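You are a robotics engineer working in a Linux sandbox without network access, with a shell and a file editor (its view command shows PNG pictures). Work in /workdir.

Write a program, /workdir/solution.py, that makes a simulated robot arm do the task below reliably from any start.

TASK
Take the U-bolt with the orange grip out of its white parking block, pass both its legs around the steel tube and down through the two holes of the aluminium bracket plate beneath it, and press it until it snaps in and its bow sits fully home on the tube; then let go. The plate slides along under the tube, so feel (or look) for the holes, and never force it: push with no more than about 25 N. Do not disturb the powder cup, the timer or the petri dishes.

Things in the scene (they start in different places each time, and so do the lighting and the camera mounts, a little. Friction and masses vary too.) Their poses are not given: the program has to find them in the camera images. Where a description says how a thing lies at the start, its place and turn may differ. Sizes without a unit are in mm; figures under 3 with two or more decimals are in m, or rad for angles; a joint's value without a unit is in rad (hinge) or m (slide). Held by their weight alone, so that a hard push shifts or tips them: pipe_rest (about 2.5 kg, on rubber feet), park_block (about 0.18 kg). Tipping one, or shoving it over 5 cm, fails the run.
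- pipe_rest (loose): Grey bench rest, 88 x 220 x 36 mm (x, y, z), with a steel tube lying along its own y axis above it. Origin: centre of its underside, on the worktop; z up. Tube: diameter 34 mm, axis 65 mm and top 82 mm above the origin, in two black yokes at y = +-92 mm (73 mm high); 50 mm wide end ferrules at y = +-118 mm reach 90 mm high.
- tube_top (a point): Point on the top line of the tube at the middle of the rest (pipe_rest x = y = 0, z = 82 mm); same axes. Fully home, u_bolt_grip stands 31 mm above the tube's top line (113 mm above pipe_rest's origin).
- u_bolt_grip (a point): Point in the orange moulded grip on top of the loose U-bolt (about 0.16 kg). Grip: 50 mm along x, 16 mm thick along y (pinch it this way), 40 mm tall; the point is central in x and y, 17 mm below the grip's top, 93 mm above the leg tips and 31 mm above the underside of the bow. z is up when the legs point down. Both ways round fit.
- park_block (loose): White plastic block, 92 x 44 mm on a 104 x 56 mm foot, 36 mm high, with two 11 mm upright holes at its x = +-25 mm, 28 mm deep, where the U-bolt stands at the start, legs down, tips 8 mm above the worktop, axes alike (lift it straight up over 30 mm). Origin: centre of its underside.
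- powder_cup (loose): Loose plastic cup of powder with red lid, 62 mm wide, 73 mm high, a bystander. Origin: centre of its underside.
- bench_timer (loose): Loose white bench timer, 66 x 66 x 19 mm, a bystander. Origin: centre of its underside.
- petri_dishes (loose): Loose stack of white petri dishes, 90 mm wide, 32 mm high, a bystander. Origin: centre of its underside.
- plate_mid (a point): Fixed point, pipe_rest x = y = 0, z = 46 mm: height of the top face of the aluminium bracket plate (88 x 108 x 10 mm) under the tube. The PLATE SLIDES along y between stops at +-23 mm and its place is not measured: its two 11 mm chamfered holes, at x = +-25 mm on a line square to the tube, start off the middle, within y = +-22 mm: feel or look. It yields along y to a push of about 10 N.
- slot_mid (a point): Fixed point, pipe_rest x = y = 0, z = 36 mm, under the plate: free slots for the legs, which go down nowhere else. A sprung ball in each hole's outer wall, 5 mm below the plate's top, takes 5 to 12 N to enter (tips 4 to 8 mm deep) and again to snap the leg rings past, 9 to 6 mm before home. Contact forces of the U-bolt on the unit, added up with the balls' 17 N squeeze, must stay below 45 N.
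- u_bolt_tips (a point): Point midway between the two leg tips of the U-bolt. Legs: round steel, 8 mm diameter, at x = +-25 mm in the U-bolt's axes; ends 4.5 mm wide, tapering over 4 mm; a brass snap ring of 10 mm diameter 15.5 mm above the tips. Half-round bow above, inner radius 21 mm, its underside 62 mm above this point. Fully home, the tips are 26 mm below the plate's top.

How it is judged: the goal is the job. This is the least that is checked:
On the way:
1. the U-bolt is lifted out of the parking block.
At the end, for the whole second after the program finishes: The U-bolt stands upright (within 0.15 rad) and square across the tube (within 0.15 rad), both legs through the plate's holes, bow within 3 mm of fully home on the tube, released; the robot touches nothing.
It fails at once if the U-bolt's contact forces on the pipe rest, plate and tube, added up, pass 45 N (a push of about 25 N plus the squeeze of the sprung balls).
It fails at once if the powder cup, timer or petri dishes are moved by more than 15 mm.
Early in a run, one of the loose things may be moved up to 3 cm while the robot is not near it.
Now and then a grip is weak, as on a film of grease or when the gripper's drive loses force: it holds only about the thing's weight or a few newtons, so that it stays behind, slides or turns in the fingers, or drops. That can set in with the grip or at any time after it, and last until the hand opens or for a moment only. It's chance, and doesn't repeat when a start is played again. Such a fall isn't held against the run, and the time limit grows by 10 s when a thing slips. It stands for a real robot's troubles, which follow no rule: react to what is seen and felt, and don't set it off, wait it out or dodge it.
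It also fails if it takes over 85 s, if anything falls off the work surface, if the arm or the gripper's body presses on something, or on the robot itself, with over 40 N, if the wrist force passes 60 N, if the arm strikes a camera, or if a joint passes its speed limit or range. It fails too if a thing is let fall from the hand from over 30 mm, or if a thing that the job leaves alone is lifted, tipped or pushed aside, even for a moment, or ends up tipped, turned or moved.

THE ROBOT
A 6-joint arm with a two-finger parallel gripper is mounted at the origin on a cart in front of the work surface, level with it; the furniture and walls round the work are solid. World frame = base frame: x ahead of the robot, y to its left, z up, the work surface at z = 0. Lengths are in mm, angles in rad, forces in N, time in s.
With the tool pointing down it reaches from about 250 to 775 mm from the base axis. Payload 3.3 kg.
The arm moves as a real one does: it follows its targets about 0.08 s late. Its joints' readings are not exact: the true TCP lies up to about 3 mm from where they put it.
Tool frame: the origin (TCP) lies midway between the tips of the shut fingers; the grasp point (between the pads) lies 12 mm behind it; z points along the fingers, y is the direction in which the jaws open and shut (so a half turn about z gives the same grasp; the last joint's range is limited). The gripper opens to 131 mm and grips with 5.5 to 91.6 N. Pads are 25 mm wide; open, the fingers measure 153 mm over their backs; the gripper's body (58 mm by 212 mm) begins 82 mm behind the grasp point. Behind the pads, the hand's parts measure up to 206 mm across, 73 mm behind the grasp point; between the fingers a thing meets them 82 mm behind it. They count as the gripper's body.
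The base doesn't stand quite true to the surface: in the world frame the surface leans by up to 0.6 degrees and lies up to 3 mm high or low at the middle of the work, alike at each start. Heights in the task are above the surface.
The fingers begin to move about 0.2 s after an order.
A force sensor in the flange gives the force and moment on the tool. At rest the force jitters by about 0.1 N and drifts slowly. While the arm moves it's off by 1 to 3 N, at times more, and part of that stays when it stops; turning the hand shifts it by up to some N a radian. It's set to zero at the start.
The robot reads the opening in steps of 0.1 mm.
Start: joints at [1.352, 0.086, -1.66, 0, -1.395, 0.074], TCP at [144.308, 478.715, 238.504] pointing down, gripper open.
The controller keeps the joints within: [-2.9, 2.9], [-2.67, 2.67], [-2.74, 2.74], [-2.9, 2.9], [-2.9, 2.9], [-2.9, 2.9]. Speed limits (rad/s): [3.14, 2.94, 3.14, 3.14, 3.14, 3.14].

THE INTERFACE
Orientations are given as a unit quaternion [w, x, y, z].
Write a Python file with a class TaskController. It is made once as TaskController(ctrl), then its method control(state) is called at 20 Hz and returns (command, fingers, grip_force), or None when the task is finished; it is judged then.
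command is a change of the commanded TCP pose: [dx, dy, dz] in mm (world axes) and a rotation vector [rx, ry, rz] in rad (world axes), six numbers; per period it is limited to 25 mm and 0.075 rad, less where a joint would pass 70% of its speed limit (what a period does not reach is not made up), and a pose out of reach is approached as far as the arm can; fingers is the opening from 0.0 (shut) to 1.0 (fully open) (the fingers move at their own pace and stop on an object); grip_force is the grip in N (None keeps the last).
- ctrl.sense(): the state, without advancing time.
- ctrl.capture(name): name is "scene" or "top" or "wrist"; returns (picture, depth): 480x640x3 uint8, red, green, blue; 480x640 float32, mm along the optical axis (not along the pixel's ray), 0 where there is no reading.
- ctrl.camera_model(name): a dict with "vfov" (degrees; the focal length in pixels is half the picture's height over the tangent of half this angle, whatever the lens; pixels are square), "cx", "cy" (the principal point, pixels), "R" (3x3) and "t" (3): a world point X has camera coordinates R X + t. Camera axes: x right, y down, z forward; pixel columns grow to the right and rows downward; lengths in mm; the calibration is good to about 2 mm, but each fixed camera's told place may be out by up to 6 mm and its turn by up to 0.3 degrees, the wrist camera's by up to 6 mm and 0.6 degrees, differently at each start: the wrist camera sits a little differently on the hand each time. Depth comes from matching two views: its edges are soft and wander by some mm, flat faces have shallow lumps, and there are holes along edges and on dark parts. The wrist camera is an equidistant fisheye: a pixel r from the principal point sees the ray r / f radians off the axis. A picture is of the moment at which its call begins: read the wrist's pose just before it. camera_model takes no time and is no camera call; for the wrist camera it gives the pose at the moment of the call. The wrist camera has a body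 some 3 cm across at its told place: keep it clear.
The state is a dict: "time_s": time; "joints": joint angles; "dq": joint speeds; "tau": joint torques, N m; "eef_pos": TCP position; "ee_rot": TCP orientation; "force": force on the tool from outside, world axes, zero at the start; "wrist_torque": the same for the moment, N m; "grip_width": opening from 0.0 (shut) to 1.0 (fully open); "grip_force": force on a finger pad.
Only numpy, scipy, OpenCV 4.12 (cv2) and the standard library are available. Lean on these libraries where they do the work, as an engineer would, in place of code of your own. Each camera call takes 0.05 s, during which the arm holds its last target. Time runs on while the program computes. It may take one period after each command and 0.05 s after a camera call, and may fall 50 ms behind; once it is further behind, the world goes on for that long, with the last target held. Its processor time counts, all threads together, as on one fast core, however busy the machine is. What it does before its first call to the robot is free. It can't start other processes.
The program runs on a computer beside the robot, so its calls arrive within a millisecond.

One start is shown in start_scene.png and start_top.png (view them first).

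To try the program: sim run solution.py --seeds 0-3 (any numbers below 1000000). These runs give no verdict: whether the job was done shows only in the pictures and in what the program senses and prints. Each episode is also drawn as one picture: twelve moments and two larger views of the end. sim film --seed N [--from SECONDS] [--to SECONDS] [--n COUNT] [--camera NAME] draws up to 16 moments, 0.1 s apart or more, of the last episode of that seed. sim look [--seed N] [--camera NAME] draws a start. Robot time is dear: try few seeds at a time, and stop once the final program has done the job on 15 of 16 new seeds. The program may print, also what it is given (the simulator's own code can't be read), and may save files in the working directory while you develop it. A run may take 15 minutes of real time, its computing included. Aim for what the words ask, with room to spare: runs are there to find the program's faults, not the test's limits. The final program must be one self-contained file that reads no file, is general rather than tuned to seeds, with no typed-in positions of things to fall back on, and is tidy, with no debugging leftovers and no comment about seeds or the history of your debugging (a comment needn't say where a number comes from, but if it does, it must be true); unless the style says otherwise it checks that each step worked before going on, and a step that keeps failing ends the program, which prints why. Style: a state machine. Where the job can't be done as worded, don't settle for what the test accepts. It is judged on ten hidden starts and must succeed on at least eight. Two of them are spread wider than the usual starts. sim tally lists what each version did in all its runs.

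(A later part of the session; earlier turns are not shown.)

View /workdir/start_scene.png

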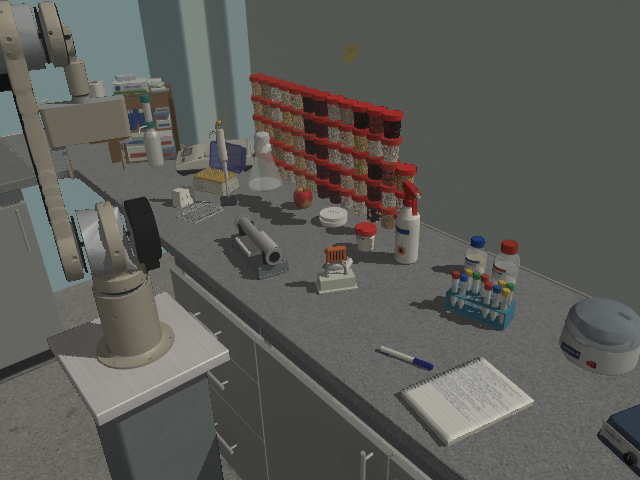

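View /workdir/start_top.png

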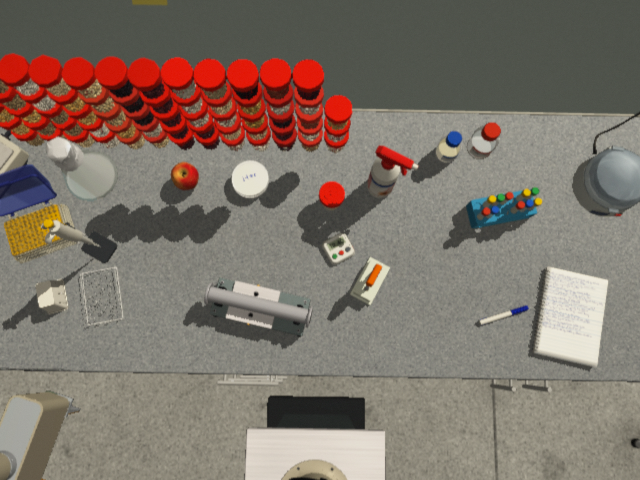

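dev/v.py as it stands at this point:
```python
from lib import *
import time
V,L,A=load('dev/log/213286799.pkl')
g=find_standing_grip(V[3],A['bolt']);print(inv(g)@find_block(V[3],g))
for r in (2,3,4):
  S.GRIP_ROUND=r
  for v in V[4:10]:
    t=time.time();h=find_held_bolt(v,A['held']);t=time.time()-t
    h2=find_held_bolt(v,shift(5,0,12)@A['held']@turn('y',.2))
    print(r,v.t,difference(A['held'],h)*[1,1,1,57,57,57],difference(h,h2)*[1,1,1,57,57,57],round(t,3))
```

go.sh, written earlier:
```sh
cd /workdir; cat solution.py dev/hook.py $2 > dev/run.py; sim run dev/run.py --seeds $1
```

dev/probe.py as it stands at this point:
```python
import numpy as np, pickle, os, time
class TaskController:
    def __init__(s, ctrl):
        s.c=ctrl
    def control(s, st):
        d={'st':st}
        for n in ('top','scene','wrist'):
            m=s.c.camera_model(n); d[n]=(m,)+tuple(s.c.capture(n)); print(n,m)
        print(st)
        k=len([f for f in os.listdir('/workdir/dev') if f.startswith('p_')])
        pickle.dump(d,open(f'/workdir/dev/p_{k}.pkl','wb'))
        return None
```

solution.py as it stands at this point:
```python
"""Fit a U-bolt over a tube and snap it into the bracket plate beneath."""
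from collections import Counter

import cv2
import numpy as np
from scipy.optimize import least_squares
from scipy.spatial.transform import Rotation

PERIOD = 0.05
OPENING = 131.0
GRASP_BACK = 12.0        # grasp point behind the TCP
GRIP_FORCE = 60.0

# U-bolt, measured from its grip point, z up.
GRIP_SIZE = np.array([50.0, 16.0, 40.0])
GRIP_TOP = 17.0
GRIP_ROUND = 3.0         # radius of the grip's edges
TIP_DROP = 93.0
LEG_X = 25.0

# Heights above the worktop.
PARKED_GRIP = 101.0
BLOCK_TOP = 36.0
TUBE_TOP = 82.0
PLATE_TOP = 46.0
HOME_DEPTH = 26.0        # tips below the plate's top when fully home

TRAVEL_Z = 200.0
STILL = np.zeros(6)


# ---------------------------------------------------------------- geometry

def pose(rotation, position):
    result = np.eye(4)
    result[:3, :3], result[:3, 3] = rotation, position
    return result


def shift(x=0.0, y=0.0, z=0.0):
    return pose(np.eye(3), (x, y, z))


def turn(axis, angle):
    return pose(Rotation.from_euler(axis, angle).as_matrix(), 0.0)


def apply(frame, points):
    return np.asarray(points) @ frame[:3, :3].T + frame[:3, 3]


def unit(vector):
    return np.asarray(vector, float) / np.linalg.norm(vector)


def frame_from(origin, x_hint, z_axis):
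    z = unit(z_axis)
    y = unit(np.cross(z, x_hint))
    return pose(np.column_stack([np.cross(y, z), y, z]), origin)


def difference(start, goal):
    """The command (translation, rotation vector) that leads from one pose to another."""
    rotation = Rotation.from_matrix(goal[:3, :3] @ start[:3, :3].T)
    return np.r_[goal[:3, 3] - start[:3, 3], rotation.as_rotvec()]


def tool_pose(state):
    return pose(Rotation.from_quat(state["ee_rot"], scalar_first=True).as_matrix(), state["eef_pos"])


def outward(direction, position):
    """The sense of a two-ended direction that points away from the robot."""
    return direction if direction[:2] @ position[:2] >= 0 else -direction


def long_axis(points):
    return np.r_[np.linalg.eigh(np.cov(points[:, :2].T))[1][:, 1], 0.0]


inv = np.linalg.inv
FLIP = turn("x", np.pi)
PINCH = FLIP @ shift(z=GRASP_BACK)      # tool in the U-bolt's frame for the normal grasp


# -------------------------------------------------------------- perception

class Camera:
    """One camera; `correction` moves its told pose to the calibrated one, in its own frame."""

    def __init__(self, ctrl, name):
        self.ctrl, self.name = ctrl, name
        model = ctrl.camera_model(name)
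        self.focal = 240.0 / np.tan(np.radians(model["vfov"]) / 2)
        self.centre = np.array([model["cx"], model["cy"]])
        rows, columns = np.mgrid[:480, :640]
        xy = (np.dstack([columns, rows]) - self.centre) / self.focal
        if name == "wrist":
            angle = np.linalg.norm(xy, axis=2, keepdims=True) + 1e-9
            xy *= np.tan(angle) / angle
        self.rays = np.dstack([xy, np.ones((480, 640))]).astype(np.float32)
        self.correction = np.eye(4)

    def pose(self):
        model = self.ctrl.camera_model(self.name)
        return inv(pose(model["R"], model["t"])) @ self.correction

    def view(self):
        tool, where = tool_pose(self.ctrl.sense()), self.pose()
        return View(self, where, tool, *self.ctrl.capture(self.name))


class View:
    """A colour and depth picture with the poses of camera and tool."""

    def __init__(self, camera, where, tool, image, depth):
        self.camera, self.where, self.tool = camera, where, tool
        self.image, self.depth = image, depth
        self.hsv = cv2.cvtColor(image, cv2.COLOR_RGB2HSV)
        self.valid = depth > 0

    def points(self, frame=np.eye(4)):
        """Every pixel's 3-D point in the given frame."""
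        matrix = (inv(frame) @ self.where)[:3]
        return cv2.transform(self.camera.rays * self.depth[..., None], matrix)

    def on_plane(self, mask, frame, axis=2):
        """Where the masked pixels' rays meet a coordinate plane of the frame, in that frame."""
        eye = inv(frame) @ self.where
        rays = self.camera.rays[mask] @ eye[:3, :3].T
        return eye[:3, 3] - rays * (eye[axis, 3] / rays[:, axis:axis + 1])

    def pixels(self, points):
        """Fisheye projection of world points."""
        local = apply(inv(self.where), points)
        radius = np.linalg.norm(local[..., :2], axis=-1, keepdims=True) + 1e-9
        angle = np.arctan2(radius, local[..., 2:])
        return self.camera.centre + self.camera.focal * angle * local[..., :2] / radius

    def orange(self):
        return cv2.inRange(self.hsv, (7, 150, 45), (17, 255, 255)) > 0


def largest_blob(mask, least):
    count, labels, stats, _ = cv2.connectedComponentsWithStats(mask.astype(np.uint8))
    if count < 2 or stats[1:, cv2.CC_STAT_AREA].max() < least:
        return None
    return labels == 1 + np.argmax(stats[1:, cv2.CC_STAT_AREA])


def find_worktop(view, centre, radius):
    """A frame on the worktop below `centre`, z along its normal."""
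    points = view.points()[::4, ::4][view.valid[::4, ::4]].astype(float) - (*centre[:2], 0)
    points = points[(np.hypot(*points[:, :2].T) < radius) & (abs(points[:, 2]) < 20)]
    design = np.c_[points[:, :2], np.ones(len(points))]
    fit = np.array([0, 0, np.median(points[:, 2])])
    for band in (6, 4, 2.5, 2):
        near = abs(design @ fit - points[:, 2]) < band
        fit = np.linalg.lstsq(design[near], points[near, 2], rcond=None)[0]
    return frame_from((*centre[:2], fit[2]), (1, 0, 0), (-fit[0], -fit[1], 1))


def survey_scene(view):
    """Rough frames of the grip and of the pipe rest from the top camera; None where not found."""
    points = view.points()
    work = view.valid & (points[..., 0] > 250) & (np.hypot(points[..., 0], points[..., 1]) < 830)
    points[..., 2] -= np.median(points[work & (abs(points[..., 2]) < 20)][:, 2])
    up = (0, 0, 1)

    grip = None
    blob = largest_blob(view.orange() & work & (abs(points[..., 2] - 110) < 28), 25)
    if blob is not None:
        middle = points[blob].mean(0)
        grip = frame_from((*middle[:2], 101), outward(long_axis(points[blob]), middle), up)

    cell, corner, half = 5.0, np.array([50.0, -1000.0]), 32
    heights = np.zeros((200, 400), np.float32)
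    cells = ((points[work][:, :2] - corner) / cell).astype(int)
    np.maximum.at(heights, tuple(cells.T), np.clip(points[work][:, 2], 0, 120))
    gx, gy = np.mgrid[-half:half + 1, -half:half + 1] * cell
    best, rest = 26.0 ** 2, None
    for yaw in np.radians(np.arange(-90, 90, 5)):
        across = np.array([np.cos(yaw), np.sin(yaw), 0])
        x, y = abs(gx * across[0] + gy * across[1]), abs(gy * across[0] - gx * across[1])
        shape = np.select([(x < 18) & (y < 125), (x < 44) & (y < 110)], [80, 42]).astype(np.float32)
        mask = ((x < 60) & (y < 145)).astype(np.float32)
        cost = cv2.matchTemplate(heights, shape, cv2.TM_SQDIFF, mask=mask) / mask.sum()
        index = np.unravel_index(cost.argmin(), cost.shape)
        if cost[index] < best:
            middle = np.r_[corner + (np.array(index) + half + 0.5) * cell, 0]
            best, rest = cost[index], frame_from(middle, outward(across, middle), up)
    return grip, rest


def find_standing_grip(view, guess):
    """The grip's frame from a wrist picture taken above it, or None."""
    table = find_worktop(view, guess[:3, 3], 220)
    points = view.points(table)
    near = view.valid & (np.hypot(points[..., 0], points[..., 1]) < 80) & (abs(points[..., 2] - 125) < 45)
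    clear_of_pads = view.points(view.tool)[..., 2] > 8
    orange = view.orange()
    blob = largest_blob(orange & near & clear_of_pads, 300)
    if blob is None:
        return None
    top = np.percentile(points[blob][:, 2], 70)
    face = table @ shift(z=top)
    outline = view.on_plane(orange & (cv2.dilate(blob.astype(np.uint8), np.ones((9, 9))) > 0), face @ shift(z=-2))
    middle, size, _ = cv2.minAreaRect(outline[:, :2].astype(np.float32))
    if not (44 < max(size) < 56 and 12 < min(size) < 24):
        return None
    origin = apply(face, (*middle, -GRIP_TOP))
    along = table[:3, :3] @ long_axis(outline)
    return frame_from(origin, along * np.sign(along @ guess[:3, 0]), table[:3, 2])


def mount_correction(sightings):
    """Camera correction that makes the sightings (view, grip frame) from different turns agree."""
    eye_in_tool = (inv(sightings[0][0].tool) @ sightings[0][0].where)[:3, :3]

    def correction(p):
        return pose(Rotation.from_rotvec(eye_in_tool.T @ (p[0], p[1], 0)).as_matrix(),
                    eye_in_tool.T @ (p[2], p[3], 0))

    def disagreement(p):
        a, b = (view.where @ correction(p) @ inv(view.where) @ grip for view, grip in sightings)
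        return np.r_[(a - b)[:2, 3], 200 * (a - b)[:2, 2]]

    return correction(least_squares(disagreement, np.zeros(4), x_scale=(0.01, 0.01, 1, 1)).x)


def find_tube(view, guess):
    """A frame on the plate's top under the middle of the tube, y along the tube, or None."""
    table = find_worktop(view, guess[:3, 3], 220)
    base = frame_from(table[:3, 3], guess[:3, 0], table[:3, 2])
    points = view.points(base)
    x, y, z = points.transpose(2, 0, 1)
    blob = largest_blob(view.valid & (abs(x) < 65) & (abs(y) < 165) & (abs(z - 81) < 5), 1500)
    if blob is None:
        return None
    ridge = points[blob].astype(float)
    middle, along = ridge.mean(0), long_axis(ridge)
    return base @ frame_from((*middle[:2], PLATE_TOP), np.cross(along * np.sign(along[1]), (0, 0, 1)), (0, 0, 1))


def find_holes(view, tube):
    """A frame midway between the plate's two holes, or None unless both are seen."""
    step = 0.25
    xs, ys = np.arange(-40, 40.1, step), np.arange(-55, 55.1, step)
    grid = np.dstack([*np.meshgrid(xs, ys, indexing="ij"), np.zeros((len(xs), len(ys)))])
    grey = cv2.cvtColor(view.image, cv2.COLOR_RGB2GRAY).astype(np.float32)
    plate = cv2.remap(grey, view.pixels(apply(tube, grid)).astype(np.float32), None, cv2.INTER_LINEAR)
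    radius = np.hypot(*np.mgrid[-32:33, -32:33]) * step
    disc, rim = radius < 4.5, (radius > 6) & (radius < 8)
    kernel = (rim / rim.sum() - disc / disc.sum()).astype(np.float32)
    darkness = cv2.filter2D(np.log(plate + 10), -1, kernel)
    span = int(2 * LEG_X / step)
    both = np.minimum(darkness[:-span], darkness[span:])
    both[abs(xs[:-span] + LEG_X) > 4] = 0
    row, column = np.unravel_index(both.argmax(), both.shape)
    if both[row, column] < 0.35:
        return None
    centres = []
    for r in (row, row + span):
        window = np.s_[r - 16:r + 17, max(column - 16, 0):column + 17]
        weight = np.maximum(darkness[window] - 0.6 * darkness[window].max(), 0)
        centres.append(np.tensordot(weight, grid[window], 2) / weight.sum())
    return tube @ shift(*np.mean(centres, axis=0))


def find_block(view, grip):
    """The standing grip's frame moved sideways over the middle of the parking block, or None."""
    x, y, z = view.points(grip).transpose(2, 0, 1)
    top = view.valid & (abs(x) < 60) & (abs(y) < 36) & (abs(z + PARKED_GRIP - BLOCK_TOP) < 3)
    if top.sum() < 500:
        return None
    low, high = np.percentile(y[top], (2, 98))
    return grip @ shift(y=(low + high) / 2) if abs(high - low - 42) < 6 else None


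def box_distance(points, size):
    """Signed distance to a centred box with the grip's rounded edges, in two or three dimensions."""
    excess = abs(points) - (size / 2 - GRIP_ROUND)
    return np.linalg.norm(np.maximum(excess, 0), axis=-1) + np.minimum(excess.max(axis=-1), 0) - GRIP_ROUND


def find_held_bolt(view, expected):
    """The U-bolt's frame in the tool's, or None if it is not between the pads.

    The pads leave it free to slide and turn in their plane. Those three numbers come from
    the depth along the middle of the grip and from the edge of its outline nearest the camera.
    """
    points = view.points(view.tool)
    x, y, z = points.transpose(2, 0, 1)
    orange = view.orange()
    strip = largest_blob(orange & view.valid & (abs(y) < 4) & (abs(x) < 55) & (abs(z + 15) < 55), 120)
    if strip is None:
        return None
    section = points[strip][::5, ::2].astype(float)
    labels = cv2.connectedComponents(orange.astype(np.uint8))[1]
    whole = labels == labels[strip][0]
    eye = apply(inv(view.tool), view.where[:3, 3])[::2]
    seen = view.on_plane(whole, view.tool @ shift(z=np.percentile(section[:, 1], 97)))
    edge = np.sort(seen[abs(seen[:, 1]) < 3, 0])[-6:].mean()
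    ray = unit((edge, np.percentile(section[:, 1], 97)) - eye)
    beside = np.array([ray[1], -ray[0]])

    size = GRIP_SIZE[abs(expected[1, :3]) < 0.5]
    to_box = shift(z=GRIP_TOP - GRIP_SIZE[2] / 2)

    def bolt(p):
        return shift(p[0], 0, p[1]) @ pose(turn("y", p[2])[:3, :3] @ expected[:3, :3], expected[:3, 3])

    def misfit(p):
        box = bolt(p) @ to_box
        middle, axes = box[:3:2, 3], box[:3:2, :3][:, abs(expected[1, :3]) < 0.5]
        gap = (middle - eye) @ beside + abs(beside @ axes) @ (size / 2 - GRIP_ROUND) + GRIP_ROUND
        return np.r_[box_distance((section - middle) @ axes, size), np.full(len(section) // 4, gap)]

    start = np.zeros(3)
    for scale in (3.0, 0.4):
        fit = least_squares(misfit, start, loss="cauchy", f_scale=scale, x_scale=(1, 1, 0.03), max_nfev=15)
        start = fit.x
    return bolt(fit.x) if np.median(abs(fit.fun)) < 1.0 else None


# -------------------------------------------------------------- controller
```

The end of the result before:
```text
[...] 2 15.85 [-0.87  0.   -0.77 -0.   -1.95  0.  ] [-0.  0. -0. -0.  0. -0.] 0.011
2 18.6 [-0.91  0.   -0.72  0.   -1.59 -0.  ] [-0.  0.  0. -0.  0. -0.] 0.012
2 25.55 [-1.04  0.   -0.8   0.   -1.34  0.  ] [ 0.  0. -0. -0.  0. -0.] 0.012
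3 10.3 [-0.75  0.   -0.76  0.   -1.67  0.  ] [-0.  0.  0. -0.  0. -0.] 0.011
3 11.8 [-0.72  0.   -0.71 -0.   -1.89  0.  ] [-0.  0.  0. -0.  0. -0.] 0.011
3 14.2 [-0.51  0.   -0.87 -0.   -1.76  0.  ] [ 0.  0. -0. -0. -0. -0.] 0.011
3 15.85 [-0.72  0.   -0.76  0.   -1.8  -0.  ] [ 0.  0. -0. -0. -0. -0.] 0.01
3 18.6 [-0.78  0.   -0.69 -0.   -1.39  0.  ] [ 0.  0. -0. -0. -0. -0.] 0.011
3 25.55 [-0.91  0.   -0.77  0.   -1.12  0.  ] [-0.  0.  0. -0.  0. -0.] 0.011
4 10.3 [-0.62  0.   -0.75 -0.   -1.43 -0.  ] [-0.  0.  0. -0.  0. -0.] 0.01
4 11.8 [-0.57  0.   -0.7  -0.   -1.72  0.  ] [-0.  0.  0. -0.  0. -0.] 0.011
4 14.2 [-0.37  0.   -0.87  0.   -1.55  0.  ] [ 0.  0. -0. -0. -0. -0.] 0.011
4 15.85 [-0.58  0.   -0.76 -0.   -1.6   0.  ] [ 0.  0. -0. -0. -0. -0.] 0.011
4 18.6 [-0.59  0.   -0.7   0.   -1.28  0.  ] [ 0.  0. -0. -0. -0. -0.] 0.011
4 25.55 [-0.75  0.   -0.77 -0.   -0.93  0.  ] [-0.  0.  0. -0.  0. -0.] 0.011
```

```bash
cd /workdir; python3 - <<'E'
s=open('solution.py').read()
a=s.index('def find_held_bolt')
s=s[:a]+'''def find_held_bolt(view, expected):
    """The U-bolt's frame in the tool's, or None if it is not between the pads.

    The pads leave it free to slide and turn in their plane. The depth along the middle of the
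    face turned to the camera gives two of those numbers, the end of its outline the third.
    """
    points = view.points(view.tool)
    x, y, z = points.transpose(2, 0, 1)
    orange = view.orange()
    strip = largest_blob(orange & view.valid & (abs(y) < 4) & (abs(x) < 55) & (abs(z + 15) < 55), 120)
    if strip is None:
        return None
    section = points[strip][:, ::2].astype(float)
    eye = apply(inv(view.tool), view.where[:3, 3])[::2]

    free = abs(expected[1, :3]) < 0.5
    half, axes = GRIP_SIZE[free] / 2, expected[:3:2, :3][:, free]
    facing = unit(eye) @ axes
    face = np.argmax(abs(facing) * half[::-1])
    normal = axes[:, face] * np.sign(facing[face])

    def turned(angle):
        return np.array([[np.cos(angle), np.sin(angle)], [-np.sin(angle), np.cos(angle)]])

    def flat_part(angle):
        level = section @ turned(angle) @ normal
        return abs(level - np.median(level)) < 0.7

    angle = max(np.radians(np.arange(-36, 37, 2)), key=lambda a: flat_part(a).sum())
    flat = section[flat_part(angle)]
    if len(flat) < 0.4 * len(section):
        return None
    flat = flat[flat[:, 0] < flat[:, 0].max() - 4]
    across = np.linalg.eigh(np.cov(flat.T))[1][:, 0]
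    across *= np.sign(across @ normal)
    angle = np.arctan2(across[0] * normal[1] - across[1] * normal[0], across @ normal)

    labels = cv2.connectedComponents(orange.astype(np.uint8))[1]
    level = section[np.argmax(section[:, 0]), 1]
    outline = view.on_plane(labels == labels[strip][0], view.tool @ shift(z=level))
    ray = unit((np.sort(outline[abs(outline[:, 1]) < 3, 0])[-6:].mean(), level) - eye)
    beside = np.array([ray[1], -ray[0]])
    reach = abs(beside @ turned(angle) @ axes) @ (half - GRIP_ROUND) + GRIP_ROUND
    middle = np.linalg.solve([across, beside], [across @ flat.mean(0) - half[face], beside @ eye - reach])
    box = pose(turn("y", angle)[:3, :3] @ expected[:3, :3], (middle[0], 0, middle[1]))
    return box @ shift(z=GRIP_SIZE[2] / 2 - GRIP_TOP)


# -------------------------------------------------------------- controller
'''
s=s.replace("level = section @ turned(angle) @ normal","level = section @ (turned(angle) @ normal)")
open('solution.py','w').write(s)
E
python3 dev/v.py
```

```text
[[ 1.   -0.    0.    0.  ]
 [ 0.    1.   -0.    7.21]
 [ 0.    0.    1.    0.  ]
 [ 0.    0.    0.    1.  ]]
2 10.3 [-1.58  0.   -0.35  0.   -0.09 -0.  ] [ 0.25 -0.   -0.1  -0.   -0.83 -0.  ] 0.007
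2 11.8 [-1.16  0.   -0.51  0.   -1.46 -0.  ] [-0.1  -0.    0.06 -0.    0.32 -0.  ] 0.006
2 14.2 [-1.41  0.   -0.37 -0.    0.    0.  ] [ 0.3  -0.   -0.13 -0.   -0.99 -0.  ] 0.005
2 15.85 [-1.55  0.   -0.39  0.   -0.2   0.  ] [ 0.24 -0.   -0.12 -0.   -0.79 -0.  ] 0.005
2 18.6 [-1.49  0.   -0.32 -0.   -0.12 -0.  ] [ 0.27 -0.   -0.12 -0.   -0.87 -0.  ] 0.006
2 25.55 [-1.53  0.   -0.44 -0.   -0.17  0.  ] [ 0.3  -0.   -0.14 -0.   -0.98 -0.  ] 0.006
3 10.3 [-1.36  0.   -0.35  0.   -0.09 -0.  ] [ 0.24 -0.   -0.1  -0.   -0.83 -0.  ] 0.006
3 11.8 [-0.96  0.   -0.5   0.   -1.46 -0.  ] [-0.1  -0.    0.06 -0.    0.32 -0.  ] 0.005
3 14.2 [-1.2   0.   -0.37 -0.    0.    0.  ] [ 0.29 -0.   -0.13 -0.   -0.99 -0.  ] 0.005
3 15.85 [-1.33  0.   -0.39  0.   -0.2   0.  ] [ 0.23 -0.   -0.11 -0.   -0.79 -0.  ] 0.005
3 18.6 [-1.28  0.   -0.32 -0.   -0.12 -0.  ] [ 0.26 -0.   -0.12 -0.   -0.87 -0.  ] 0.005
3 25.55 [-1.32  0.   -0.44 -0.   -0.17  0.  ] [ 0.29 -0.   -0.13 -0.   -0.98 -0.  ] 0.005
4 10.3 [-1.15  0.   -0.35  0.   -0.09 -0.  ] [ 0.23 -0.   -0.09 -0.   -0.83 -0.  ] 0.005
4 11.8 [-0.77  0.   -0.5   0.   -1.46 -0.  ] [-0.09 -0.    0.06 -0.    0.32 -0.  ] 0.005
4 14.2 [-0.98  0.   -0.37 -0.    0.    0.  ] [ 0.28 -0.   -0.12 -0.   -0.99 -0.  ] 0.005
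4 15.85 [-1.12  0.   -0.39  0.   -0.2   0.  ] [ 0.22 -0.   -0.11 -0.   -0.79 -0.  ] 0.005
4 18.6 [-1.06  0.   -0.31 -0.   -0.12 -0.  ] [ 0.24 -0.   -0.12 -0.   -0.87 -0.  ] 0.006
4 25.55 [-1.1   0.   -0.44 -0.   -0.17  0.  ] [ 0.27 -0.   -0.13 -0.   -0.98 -0.  ] 0.006
```

```bash
cd /workdir; python3 - <<'E'
s=open('solution.py').read()
a=s.index('    def flat_part(angle)');b=s.index('    angle = np.arctan2(across[0]')
s=s[:a]+'''    def flat_part(direction):
        level = section @ direction
        return section[abs(level - np.median(level)) < 1.0]

    across = max((turned(a) @ normal for a in np.radians(np.arange(-36, 37, 3))), key=lambda d: len(flat_part(d)))
    for _ in range(3):
        flat = flat_part(across)
        if len(flat) < 0.4 * len(section):
            return None
        flat = flat[flat[:, 0] < flat[:, 0].max() - 1.5 * GRIP_ROUND]
        across = np.linalg.eigh(np.cov(flat.T))[1][:, 0]
        across *= np.sign(across @ normal)
'''+s[b:]
s=s.replace("@ (half - GRIP_ROUND) + GRIP_ROUND\n    middle","@ (half - GRIP_ROUND) + GRIP_ROUND - OUTLINE_LOSS\n    middle")
s=s.replace("GRIP_ROUND = 3.0         # radius of the grip's edges\n","GRIP_ROUND = 4.0         # radius of the grip's edges\nOUTLINE_LOSS = 1.0       # how far inside the grip's edge the colour mask ends\n")
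s+='''
class TaskController:
    """Each state is a generator: it yields one command per period and returns the next state."""

    def __init__(self, ctrl):
        self.top, self.wrist = Camera(ctrl, "top"), Camera(ctrl, "wrist")
        self.sensed = ctrl.sense()
        self.eye = apply(inv(self.tool), self.wrist.pose()[:3, 3])
        self.fingers = 1.0
        self.bolt = None        # U-bolt in the world, when last seen out of the hand
        self.held = None        # U-bolt in the tool's frame
        self.rest = None        # pipe rest, then the middle of the plate's holes
        self.misses = 0
        self.visits = Counter()
        self.state = self.survey
        self.steps = self.state()

    def control(self, state):
        self.sensed = state
        while self.state is not None:
            try:
                return next(self.steps), self.fingers, GRIP_FORCE
            except StopIteration as finished:
                self.enter(finished.value)
        return None

    def enter(self, state):
        self.state = state
        if state is None:
            return
        self.visits[state.__name__] += 1
        if self.visits[state.__name__] > MAX_VISITS:
            self.state = self.report(f"giving up: step '{state.__name__}' keeps failing")
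        else:
            self.report(state.__name__)
            self.steps = state()

    def report(self, message, next_state=None):
        print(f"{self.sensed['time_s']:5.1f} s  {message}")
        return next_state

    # ---- sensing

    @property
    def tool(self):
        return tool_pose(self.sensed)

    @property
    def width(self):
        return self.sensed["grip_width"] * OPENING

    @property
    def holding(self):
        return abs(self.width - abs(self.held[1, :3]) @ GRIP_SIZE) < 4

    @property
    def tips(self):
        """The leg tips relative to the middle of the holes."""
        return apply(inv(self.rest) @ self.tool @ self.held, (0, 0, -TIP_DROP))

    def check_grasp(self):
        """How far the leg tips have slipped, in the U-bolt's axes (zero if not at all); None if it is lost."""
        seen = find_held_bolt(self.wrist.view(), self.held) if self.holding else None
        if seen is None:
            return None
        slip = apply(inv(self.held) @ seen, (0, 0, -TIP_DROP)) - (0, 0, -TIP_DROP)
        print("   slip", slip.round(2))
        if np.linalg.norm(slip) < 2.0:
            return np.zeros(3)
        self.held = seen
        return self.report(f"the U-bolt has slipped by {np.linalg.norm(slip):.0f} mm", slip)

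    # ---- motions

    def wait(self, seconds):
        for _ in range(round(seconds / PERIOD)):
            yield STILL

    def move(self, goal, speed=300.0, settle=0.25, stop=None):
        """A smooth straight move. Returns False if `stop` ended it early."""
        way = difference(self.tool, goal)
        count = int(max(np.linalg.norm(way[:3]) / speed, np.linalg.norm(way[3:]) / 0.9) / PERIOD) + 6
        for share in np.diff(1 - np.cos(np.linspace(0, np.pi, count + 1))) / 2:
            if stop is not None and stop():
                return False
            yield way * share
        yield from self.wait(settle)
        return True

    def trim(self, goal):
        """Take out what joint friction leaves of the last move."""
        for _ in range(12):
            error = difference(self.tool, goal)
            if np.linalg.norm(error[:3]) < 0.4:
                break
            yield 0.2 * error

    def contact(self, limit):
        """A test for a force above `limit` over the present one."""
        zero = self.sensed["force"].copy()
        return lambda: np.linalg.norm(self.sensed["force"] - zero) > limit

    def set_fingers(self, opening):
        self.fingers = opening / OPENING
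        yield from self.wait(0.3)
        for _ in range(30):
            before = self.width
            yield STILL
            if abs(self.width - before) < 0.2:
                break

    def rise(self, height, speed=150.0):
        if self.tool[2, 3] < height - 2:
            yield from self.move(shift(z=height - self.tool[2, 3]) @ self.tool, speed, settle=0.1)

    def viewpoint(self, frame, height):
        """Tool pose, at the given height, that puts the wrist camera over the frame's origin."""
        return frame_from((*frame[:2, 3], height), frame[:3, 0], (0, 0, -1)) @ shift(*-self.eye[:2])

    def look_at_grip(self, guess, height):
        """The standing grip's frame and the picture of it, taken from straight above."""
        for _ in range(3):
            yield from self.move(self.viewpoint(guess, height), settle=0.35)
            view = self.wrist.view()
            grip = find_standing_grip(view, guess)
            if grip is None or np.linalg.norm((grip - guess)[:2, 3]) < 14:
                break
            guess = grip
        return view, grip

    def over_holes(self, depth):
        """Tool pose that puts the leg tips this deep in the holes."""
        return self.rest @ shift(y=SEARCH[self.misses % len(SEARCH)], z=TIP_DROP - depth) @ inv(self.held)

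    # ---- states

    def survey(self):
        self.bolt, self.rest = survey_scene(self.top.view())
        if self.bolt is None or self.rest is None:
            yield from self.wait(0.5)
            return self.report("the top camera does not show both the grip and the pipe rest", self.survey)
        return self.calibrate

    def calibrate(self):
        self.fingers = READY / OPENING
        side = np.copysign(1.4, np.cross(self.bolt[:3, 0], self.bolt[:3, 3])[2])
        sightings = []
        for angle in (side, 0.0):
            view, grip = yield from self.look_at_grip(self.bolt @ turn("z", angle), TRAVEL_Z)
            if grip is None:
                return self.report("the grip is not where the top camera saw it", self.survey)
            self.bolt[:3, 3] = grip[:3, 3]
            self.bolt = frame_from(grip[:3, 3], grip[:3, 1] * -np.sign(angle) if False else self.bolt[:3, 0], (0, 0, 1))
            sightings.append((view, grip))
'''
s=s[:s.index("            self.bolt[:3, 3] = grip[:3, 3]")]+'''            self.bolt[:3, 3] = grip[:3, 3]
            sightings.append((view, grip))
        correction = mount_correction(sightings)
        print("   corr", difference(np.eye(4), correction) * [1, 1, 1, 57, 57, 57])
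        if np.linalg.norm(correction[:3, 3]) > 14:
            return self.report("the two pictures of the grip disagree", self.calibrate)
        self.wrist.correction = self.wrist.correction @ correction
        self.bolt = grip
        return self.locate_parked

    def locate_parked(self):
        view, grip = yield from self.look_at_grip(self.bolt, LOOK_Z)
        if grip is None:
            return self.report("no standing grip in sight", self.search)
        centred = find_block(view, grip)
        print("   block", None if centred is None else (inv(grip) @ centred)[1, 3])
        self.bolt = grip if centred is None else centred
        yield from self.move(shift(z=45) @ self.bolt @ PINCH, settle=0.1)
        return self.grasp_parked

    def pinch(self, goal):
        """Move the open hand to `goal` and shut it on the grip. Returns whether it holds it."""
        if not (yield from self.move(goal, 80, stop=self.contact(10))):
            return False
        yield from self.trim(goal)
        yield from self.set_fingers(0)
        self.held = inv(goal) @ self.bolt
        self.held[:3:2, 3] = (inv(self.tool) @ self.bolt)[:3:2, 3]
        return self.check_grasp() is not None

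    def let_go(self, opening=None):
        yield from self.set_fingers(READY)
        yield from self.rise(LOOK_Z)

    def grasp_parked(self):
        if (yield from self.pinch(self.bolt @ PINCH)):
            return self.lift
        yield from self.let_go()
        return self.report("the grasp missed", self.locate_parked)

    def lift(self):
        """Lift in two stages; if the U-bolt slips, stand it back in its holes and grasp anew."""
        start = self.tool
        for height in (18, TRAVEL_Z - start[2, 3]):
            yield from self.move(shift(z=height) @ start, 100, settle=0.1)
            slip = self.check_grasp()
            if slip is None:
                yield from self.let_go()
                return self.report("the U-bolt did not come with the hand", self.locate_parked)
            if slip.any():
                yield from self.move(self.bolt @ shift(z=2) @ inv(self.held), 40, stop=self.contact(6))
                yield from self.let_go()
                return self.locate_parked
        return self.locate_holes

    def locate_holes(self):
        height = TRAVEL_Z + max(0, self.held[2, 3] + GRASP_BACK)
        yield from self.rise(height)
        if not (yield from self.move(self.viewpoint(self.rest, height), settle=0.35, stop=lambda: not self.holding)):
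            return self.report("the U-bolt has dropped", self.search)
        view = self.wrist.view()
        tube = find_tube(view, self.rest)
        if tube is None:
            rest = survey_scene(self.top.view())[1]
            self.rest = self.rest if rest is None else rest
            return self.report("the tube is not in sight", self.locate_holes)
        off_centre = abs(apply(inv(tube), view.where[:3, 3])[0]) > 12
        holes = None if off_centre else find_holes(view, tube)
        if holes is None:
            self.rest = tube
            return self.report("no clear view of both holes", self.locate_holes)
        print("   holes", (inv(tube) @ holes)[:2, 3], holes[:3, 3])
        self.rest = holes
        return self.align

    def align(self):
        """Bring the legs over the holes, then down past the tube to just above the plate."""
        for depth, speed in ((-TUBE_CLEAR, 150), (-5, 45)):
            if self.check_grasp() is None:
                return self.report("the U-bolt has dropped", self.search)
            goal = self.over_holes(depth)
            if not (yield from self.move(goal, speed, settle=0.15, stop=self.contact(8))):
                return self.report("touched something on the way down", self.back_off)
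            yield from self.trim(goal)
        return self.press

    def press(self):
        """Push down under force control, yielding sideways, until the U-bolt goes no further."""
        yield from self.wait(0.15)
        zero = self.sensed["force"].copy()
        aim = np.array([0.0, SEARCH[self.misses % len(SEARCH)]])
        depths = []
        for tick in range(300):
            if tick % 8 == 0:
                slip = self.check_grasp()
                if slip is None:
                    return self.report("the U-bolt has dropped", self.search)
                if slip.any():
                    return self.regrip if slip[2] > 1 or self.tips[2] < -3 else self.back_off
            force = (self.sensed["force"] - zero) @ self.rest[:3, :3]
            tips = self.tips
            depth = -tips[2]
            depths.append(depth)
            if tick % 6 == 0: print("   ", tips.round(1), force.round(1))
            push = PUSH_PLATE if depth < 2.5 else PUSH_SNAP if depth < HOME_DEPTH - 4 else PUSH_HOME
            if len(depths) > 10 and depth - depths[-10] < 0.25 and force[2] > push - 3:
                break
            sideways = 0.03 * (force[:2] - np.clip(force[:2], -2, 2))
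            if depth < 0:
                sideways += 0.1 * (aim - tips[:2])
            down = np.clip(0.025 * (min(push, force[2] + 14) - force[2]), -0.5, 0.5)
            yield np.r_[self.rest[:3, :3] @ np.r_[np.clip(sideways, -0.3, 0.3), -down], 0, 0, 0]
        self.report(f"stopped {depth:.1f} mm deep at {force[2]:.0f} N")
        if depth < HOME_DEPTH - 2.5:
            self.misses += 1
            return self.back_off
        for _ in range(20):
            if (self.sensed["force"] - zero) @ self.rest[:3, 2] < 6:
                break
            yield np.r_[0.2 * self.rest[:3, 2], 0, 0, 0]
        return self.release

    def regrip(self):
        """With the legs resting on the plate, open just wide enough to keep the U-bolt caged, and grasp anew."""
        standing = self.tips[2] + TIP_DROP
        yield from self.set_fingers(self.width + 10)
        self.bolt = self.rest @ shift(z=standing)
        if (yield from self.pinch(self.bolt @ PINCH)):
            return self.press
        return self.report("the new grasp missed", self.search)

    def back_off(self):
        yield from self.move(shift(z=TUBE_CLEAR - self.tips[2]) @ self.tool, 50, settle=0.1)
        return self.locate_holes

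    def release(self):
        yield from self.let_go()
        return self.verify

    def verify(self):
        view, grip = yield from self.look_at_grip(self.rest, LOOK_Z + 10)
        if grip is None:
            return self.report("no standing grip over the tube", self.search)
        placed = inv(self.rest) @ grip
        proud = placed[2, 3] - (TIP_DROP - HOME_DEPTH)
        print("   final", placed[:3, 3], placed[1, 0])
        if abs(proud) < 2 and abs(placed[0, 3]) < 4 and abs(placed[1, 0]) < 0.1:
            return self.report(f"done: the U-bolt is home to within {abs(proud):.1f} mm")
        return self.report(f"the U-bolt stands {proud:.0f} mm proud", self.search)

    def search(self):
        yield from self.wait(1.0)
        self.top.view()
        yield from self.let_go()
        yield from self.rise(TRAVEL_Z)
        self.wrist.view()
'''
s=s.replace("TRAVEL_Z = 200.0\n",'''TRAVEL_Z = 200.0         # TCP height between places
LOOK_Z = 152.0           # TCP height for close pictures
TUBE_CLEAR = 48.0        # tips this far above the plate clear the tube
READY = 50.0             # finger opening before and after a pinch
PUSH_PLATE, PUSH_SNAP, PUSH_HOME = 10.0, 20.0, 15.0
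SEARCH = (0.0, 0.0, 3.0, -3.0)      # offsets along the tube for repeated tries
MAX_VISITS = 6
''')
open('solution.py','w').write(s)
E
python3 dev/v.py | tail -6; sh dev/go.sh 2-5
```

```text
4 10.3 [-0.04  0.   -0.44  0.   -0.33 -0.  ] [-0.   -0.    0.   -0.    0.01 -0.  ] 0.005
4 11.8 [ 0.01  0.   -0.44 -0.   -0.49  0.  ] [ 0.02 -0.   -0.01 -0.   -0.08 -0.  ] 0.005
4 14.2 [ 0.06  0.   -0.45 -0.    0.03  0.  ] [-0.01 -0.    0.   -0.    0.04 -0.  ] 0.004
4 15.85 [-0.04  0.   -0.46  0.   -0.33 -0.  ] [-0.   -0.    0.   -0.    0.01 -0.  ] 0.005
4 18.6 [ 0.01  0.   -0.4   0.   -0.24  0.  ] [-0.   -0.   -0.   -0.    0.01 -0.  ] 0.005
4 25.55 [-0.08  0.   -0.49  0.   -0.08 -0.  ] [-0.01 -0.    0.01 -0.    0.04 -0.  ] 0.005
seed 2: ran (28.25 s, 0.25 s of it while the program computed)
  peaks (forces smoothed over 0.04 s; joint_speed as a share of its limit): {'wrist_N': 11.42, 'joint_speed': 0.41}
  printed:
      0.0 s  calibrate
       corr [-1.66 -4.5  -1.06 -0.02 -0.27 -0.06]
      5.0 s  locate_parked
       block -7.12264825820921
      6.6 s  grasp_parked
       slip [-0.67 -0.    1.06]
      8.7 s  lift
       slip [-0.13 -0.    0.99]
       slip [-0.38 -0.    0.98]
     10.7 s  locate_holes
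       holes [-0.12 17.95] [ 597.77 -213.67   42.29]
     13.1 s  align
       slip [-0.52 -0.    1.04]
       slip [ 0.08 -0.    1.04]
     16.9 s  press
       slip [-0.13 -0.    1.02]
        [-0.4 -0.   4.7] [0. 0. 0.]
        [0.8 0.  5.5] [-0.4  0.  -0.2]
       slip [-0.5  -0.    1.02]
        [2.3 0.  5.5] [-0.5 -0.1 -0.5]
       slip [-0.55 -0.    1.02]
        [-0.3 -0.   3.1] [-0.1  0.1  0.3]
       slip [-0.37 -0.    1.04]
        [-0.1 -0.4  2.3] [-0.   0.2  0.4]
        [ 0.1 -0.2  1.5] [-0.   0.   0.3]
       slip [-0.21 -0.    1.03]
        [-0.4 -0.2 -1.2] [-0.3 -0.1  0.1]
       slip [-0.45 -0.    0.99]
        [-0.6 -0.2 -3.1] [0.1 0.2 0.3]
       slip [-0.08 -0.    1.  ]
        [-0.4 -0.2 -5.2] [ 0.2 -0.1  0.7]
        [-0.2 -0.2 -7. ] [ 0.2 -0.3  3.2]
       slip [-0.68 -0.    1.07]
        [-0.2 -0.3 -9. ] [ 0.3 -0.8  6.3]
       slip [-0.26 -0.    1.08]
        [ -0.7  -0.3 -12. ] [ 1.2 -1.4  2.4]
       slip [ 0.04 -0.    1.06]
        [ -0.6  -0.3 -13.7] [ 1.  -0.5  2.4]
        [ -0.6  -0.3 -15.7] [ 0.6 -1.5  2.7]
       slip [ 0.01 -0.    1.02]
        [ -0.5   0.  -17.6] [0.7 0.2 4.8]
       slip [-0.54 -0.    1.04]
        [ -0.7   0.2 -20.3] [1.1 1.8 3.8]
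       slip [-0.59 -0.    1.1 ]
        [ -0.7   0.4 -22.3] [1.2 0.7 1.8]
        [ -0.6   0.4 -24.2] [0.9 0.3 2. ]
       slip [ 0.01 -0.    0.99]
        [ -0.6   0.4 -26. ] [0.6 1.  3.8]
       slip [-0.25 -0.    1.04]
        [ -0.3   0.4 -26.2] [-1.9  1.4 10.5]
     23.7 s  stopped 26.3 mm deep at 14 N
     24.7 s  release
     26.1 s  verify
       final [-0.73  0.74 67.63] -0.013412485786293029
     26.9 s  done: the U-bolt is home to within 0.6 mm
    /workdir/dev/log/213525327.pkl
seed 3: ran (29.82 s, 0.38 s of it while the program computed)
  peaks (forces smoothed over 0.04 s; joint_speed as a share of its limit): {'wrist_N': 12.88, 'joint_speed': 0.43}
  printed:
      0.0 s  calibrate
       corr [-1.68  0.37  0.09  0.12  0.22  0.05]
      6.5 s  locate_parked
       block 6.415634765624997
      8.0 s  grasp_parked
       slip [0.35 0.   0.62]
     10.1 s  lift
       slip [-0.13  0.    0.6 ]
       slip [0.53 0.   0.57]
     12.1 s  locate_holes
     14.1 s  no clear view of both holes
     14.1 s  locate_holes
       holes [ 0.08 15.24] [457.01 248.43  46.35]
     14.8 s  align
       slip [0.6 0.  0.6]
       slip [0.91 0.   0.53]
     18.4 s  press
       slip [0.61 0.   0.6 ]
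        [0.1 0.6 6.2] [0. 0. 0.]
        [0.2 0.4 5.4] [-0.1  0.3  0.1]
       slip [0.77 0.   0.49]
        [0.3 0.4 4.5] [-0.1  0.2  0.5]
       slip [1.19 0.   0.54]
        [0.2 0.4 3.4] [0.1 0.  0.7]
       slip [0.97 0.   0.59]
        [-0.2  0.2  1.5] [-0.4  0.5  0.5]
        [-0.2 -0.  -0.4] [-0.6  0.6  0.3]
       slip [1.3  0.   0.55]
        [ 0.1 -0.5 -1.8] [-0.3  0.3  0.4]
       slip [0.93 0.   0.5 ]
        [ 0.1 -0.7 -3.5] [-0.1  0.5  0.6]
       slip [0.46 0.   0.56]
        [ 0.2 -0.7 -5.6] [-0.3  0.1  1.2]
        [ 0.2 -0.7 -7.5] [-0.9  0.   3.2]
       slip [0.45 0.   0.57]
        [ 0.3 -0.7 -9.5] [-0.4  0.1  5. ]
       slip [0.21 0.   0.52]
        [  0.2  -0.8 -12.1] [-0.3  1.2  3.8]
       slip [0.22 0.   0.6 ]
        [  0.2  -0.8 -14. ] [-0.3  0.7  3.2]
        [  0.2  -0.8 -16.1] [0.1 1.3 2.8]
       slip [0.08 0.   0.57]
        [  0.3  -0.8 -17.9] [0.  0.4 5. ]
       slip [-0.47  0.    0.67]
        [  0.1  -0.9 -20.5] [-0.1  0.5  3.9]
       slip [0.64 0.   0.64]
        [  0.   -1.  -22.6] [0.3 0.3 1. ]
        [  0.1  -0.7 -24.5] [0.1 1.5 1.2]
       slip [0.9  0.   0.52]
        [  0.2  -0.6 -26.1] [-0.6 -0.4  7.5]
       slip [0.42 0.   0.52]
        [  0.4  -0.6 -26.2] [-2.6 -1.1 12. ]
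     25.2 s  stopped 26.3 mm deep at 15 N
     26.2 s  release
     27.5 s  verify
       final [ 0.15 -0.55 67.06] 0.02305408917061986
     28.4 s  done: the U-bolt is home to within 0.1 mm
    /workdir/dev/log/213521964.pkl
seed 4: stopped at 35.77 s: the program stopped with an error, or used up its computing time (35.77 s, 0.32 s of it while the program computed)
  peaks (forces smoothed over 0.04 s; joint_speed as a share of its limit): {'wrist_N': 11.4, 'joint_speed': 0.41}
  printed:
    Traceback (most recent call last):
      File "/workdir/dev/run.py", line 667, in _c
        pickle.dump((_V,_L,{k:v for k,v in vars(self).items() if isinstance(v,np.ndarray)}),open(fn,'wb'))
        ~~~~~~~~~~~^^^^^^^^^^^^^^^^^^^^^^^^^^^^^^^^^^^^^^^^^^^^^^^^^^^^^^^^^^^^^^^^^^^^^^^^^^^^^^^^^^^^^^^
    OSError: [Errno 27] File too large
      0.0 s  calibrate
       corr [-1.11  1.72  0.4   0.15  0.09  0.02]
      4.8 s  locate_parked
       block 6.637745943069433
      6.4 s  grasp_parked
       slip [-1.55  0.    0.61]
      8.5 s  lift
       slip [-1.76  0.    0.55]
       slip [-0.74  0.    0.59]
     10.5 s  locate_holes
     12.6 s  no clear view of both holes
     12.6 s  locate_holes
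       holes [ 0.08 17.51] [551.51 -96.99  39.56]
     13.4 s  align
       slip [-0.35  0.    0.56]
       slip [-0.58  0.    0.52]
     17.1 s  press
       slip [-1.58  0.    0.65]
        [0.5 0.2 6.3] [0. 0. 0.]
        [ 0.4 -0.1  5.7] [0.4 0.5 0.3]
       slip [-0.64  0.    0.48]
        [ 0.5 -0.2  4.7] [0.1 0.6 0.4]
       slip [-1.8   0.    0.67]
        [ 0.4 -0.2  3.7] [0.3 0.3 0.1]
       slip [-0.83  0.    0.53]
        [ 0.2 -0.2  2.3] [0.3 0.3 0.2]
        [-0.2 -0.3 -0.1] [0.2 0.4 0.6]
       slip [-1.23  0.    0.58]
        [-0.2 -0.3 -1.6] [0.4 0.5 0.3]
       slip [-0.59  0.    0.52]
        [-0.2 -0.3 -3.2] [0.2 0.7 0.8]
       slip [-2.24  0.    0.67]
     20.0 s  the U-bolt has slipped by 2 mm
     20.0 s  regrip
       slip [-0.45 -0.   -1.69]
     21.5 s  press
       slip [-1.21 -0.   -1.61]
     21.7 s  the U-bolt has slipped by 2 mm
     21.7 s  regrip
       slip [-0.72 -0.   -0.07]
     23.7 s  press
       slip [-0.39 -0.   -0.05]
        [-0.1 -1.  -6.3] [0. 0. 0.]
        [-0.3 -1.5 -7.6] [-0.4 -0.8  2.3]
       slip [-1.53 -0.    0.12]
        [ 0.  -1.7 -9.7] [-0.3  0.4  2.7]
       slip [-1.38 -0.    0.08]
        [ -0.3  -1.7 -12.3] [0.  0.1 1.3]
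       slip [-2.05 -0.    0.08]
     25.2 s  the U-bolt has slipped by 2 mm
     25.2 s  regrip
       slip [-2.03 -0.   -1.89]
     26.9 s  the U-bolt has slipped by 3 mm
     26.9 s  press
       slip [-1.3   0.   -0.12]
        [ -2.2   1.2 -16. ] [0. 0. 0.]
        [ -2.2   1.2 -16. ] [ 0.1 -0.1 -0.1]
       slip [-1.55  0.   -0.17]
        [ -0.2   1.5 -16. ] [-2.  -2.3  1.9]
       slip [-4.89  0.    0.17]
     28.0 s  the U-bolt has slipped by 5 mm
     28.0 s  regrip
       slip [-3.56 -0.    0.13]
     30.0 s  the U-bolt has slipped by 4 mm
     30.0 s  press
       slip [ 0.68 -0.   -0.03]
        [ -3.3  -0.4 -16.2] [0. 0. 0.]
        [ -3.3  -0.4 -16.2] [-0.1 -0.  -0.3]
       slip [ 1.09 -0.   -0.09]
        [ -2.   -0.3 -16.3] [-6.2 -0.8  4. ]
       slip [ 0.8  -0.   -0.04]
        [ -2.   -0.3 -17.8] [-5.5 -0.2  4.8]
       slip [ 0.34 -0.   -0.08]
        [ -2.   -0.4 -20. ] [-4.7 -0.4  5.5]
        [ -2.9  -0.5 -24.8] [-0.6  1.6  3.7]
       slip [-0.35  0.   -0.02]
        [ -3.   -0.6 -25.6] [-1.6  1.3 11.4]
       slip [ 0.27 -0.    0.06]
     32.5 s  stopped 25.7 mm deep at 13 N
     33.5 s  release
     34.9 s  verify
       final [ 0.53 -0.3  67.21] 0.002208746170381602
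     35.7 s  done: the U-bolt is home to within 0.2 mm
    /workdir/dev/log/213546678.pkl
seed 5: ran (28.37 s, 0.32 s of it while the program computed)
  peaks (forces smoothed over 0.04 s; joint_speed as a share of its limit): {'wrist_N': 13.51, 'joint_speed': 0.42}
  printed:
      0.0 s  calibrate
       corr [-3.16  3.24  0.76 -0.06 -0.04 -0.01]
      6.6 s  locate_parked
       block 6.746547317504882
      8.1 s  grasp_parked
       slip [-0.8  -0.    1.76]
     10.3 s  lift
       slip [ 0.17 -0.    1.54]
       slip [-0.53 -0.    1.64]
     12.3 s  locate_holes
     14.4 s  no clear view of both holes
     14.4 s  locate_holes
       holes [-0.06 21.35] [554.75 197.08  38.86]
     15.2 s  align
       slip [-0.49 -0.    1.64]
       slip [-0.34 -0.    1.68]
     18.9 s  press
       slip [-1.89 -0.    1.82]
     19.1 s  the U-bolt has slipped by 3 mm
     19.1 s  regrip
       slip [ -0.21   0.   -16.52]
     20.6 s  the U-bolt has slipped by 17 mm
     20.6 s  press
       slip [-0.33 -0.    0.06]
        [-0.2 -0.6 -8.5] [0. 0. 0.]
        [-0.5 -0.7 -8.7] [0.7 0.6 3.3]
       slip [ 0.03 -0.   -0.02]
        [ -0.4  -0.7 -10.9] [0.6 0.5 2.4]
       slip [0.2  0.   0.03]
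        [ -0.5  -0.8 -14.4] [0.3 0.  2.8]
       slip [0.23 0.   0.07]
        [ -0.4  -0.7 -16.3] [-0.1 -0.4  4.4]
        [ -0.4  -0.8 -18.7] [ 0.4 -0.6  3.1]
       slip [-0.52 -0.    0.06]
        [ -0.5  -0.8 -20.9] [ 0.5 -0.2  1. ]
       slip [-0.58 -0.    0.07]
        [ -0.4  -0.8 -22.8] [-0.4 -0.9  1.5]
       slip [-0.51 -0.    0.04]
        [ -0.1  -0.8 -24.1] [-1.9 -1.   8.3]
        [ -0.   -0.7 -24.3] [-3.  -2.1 12.8]
     23.9 s  stopped 24.3 mm deep at 14 N
     24.9 s  release
     26.1 s  verify
       final [ 1.13 -0.12 66.62] 0.025490789643313937
     27.0 s  done: the U-bolt is home to within 0.4 mm
    /workdir/dev/log/213526068.pkl
seed 2 drawn, picture: /workdir/pics/film_7_2.png
seed 3 drawn, picture: /workdir/pics/film_7_3.png
seed 4 drawn, picture: /workdir/pics/film_7_4.png
seed 5 drawn, picture: /workdir/pics/film_7_5.png
4 run
```

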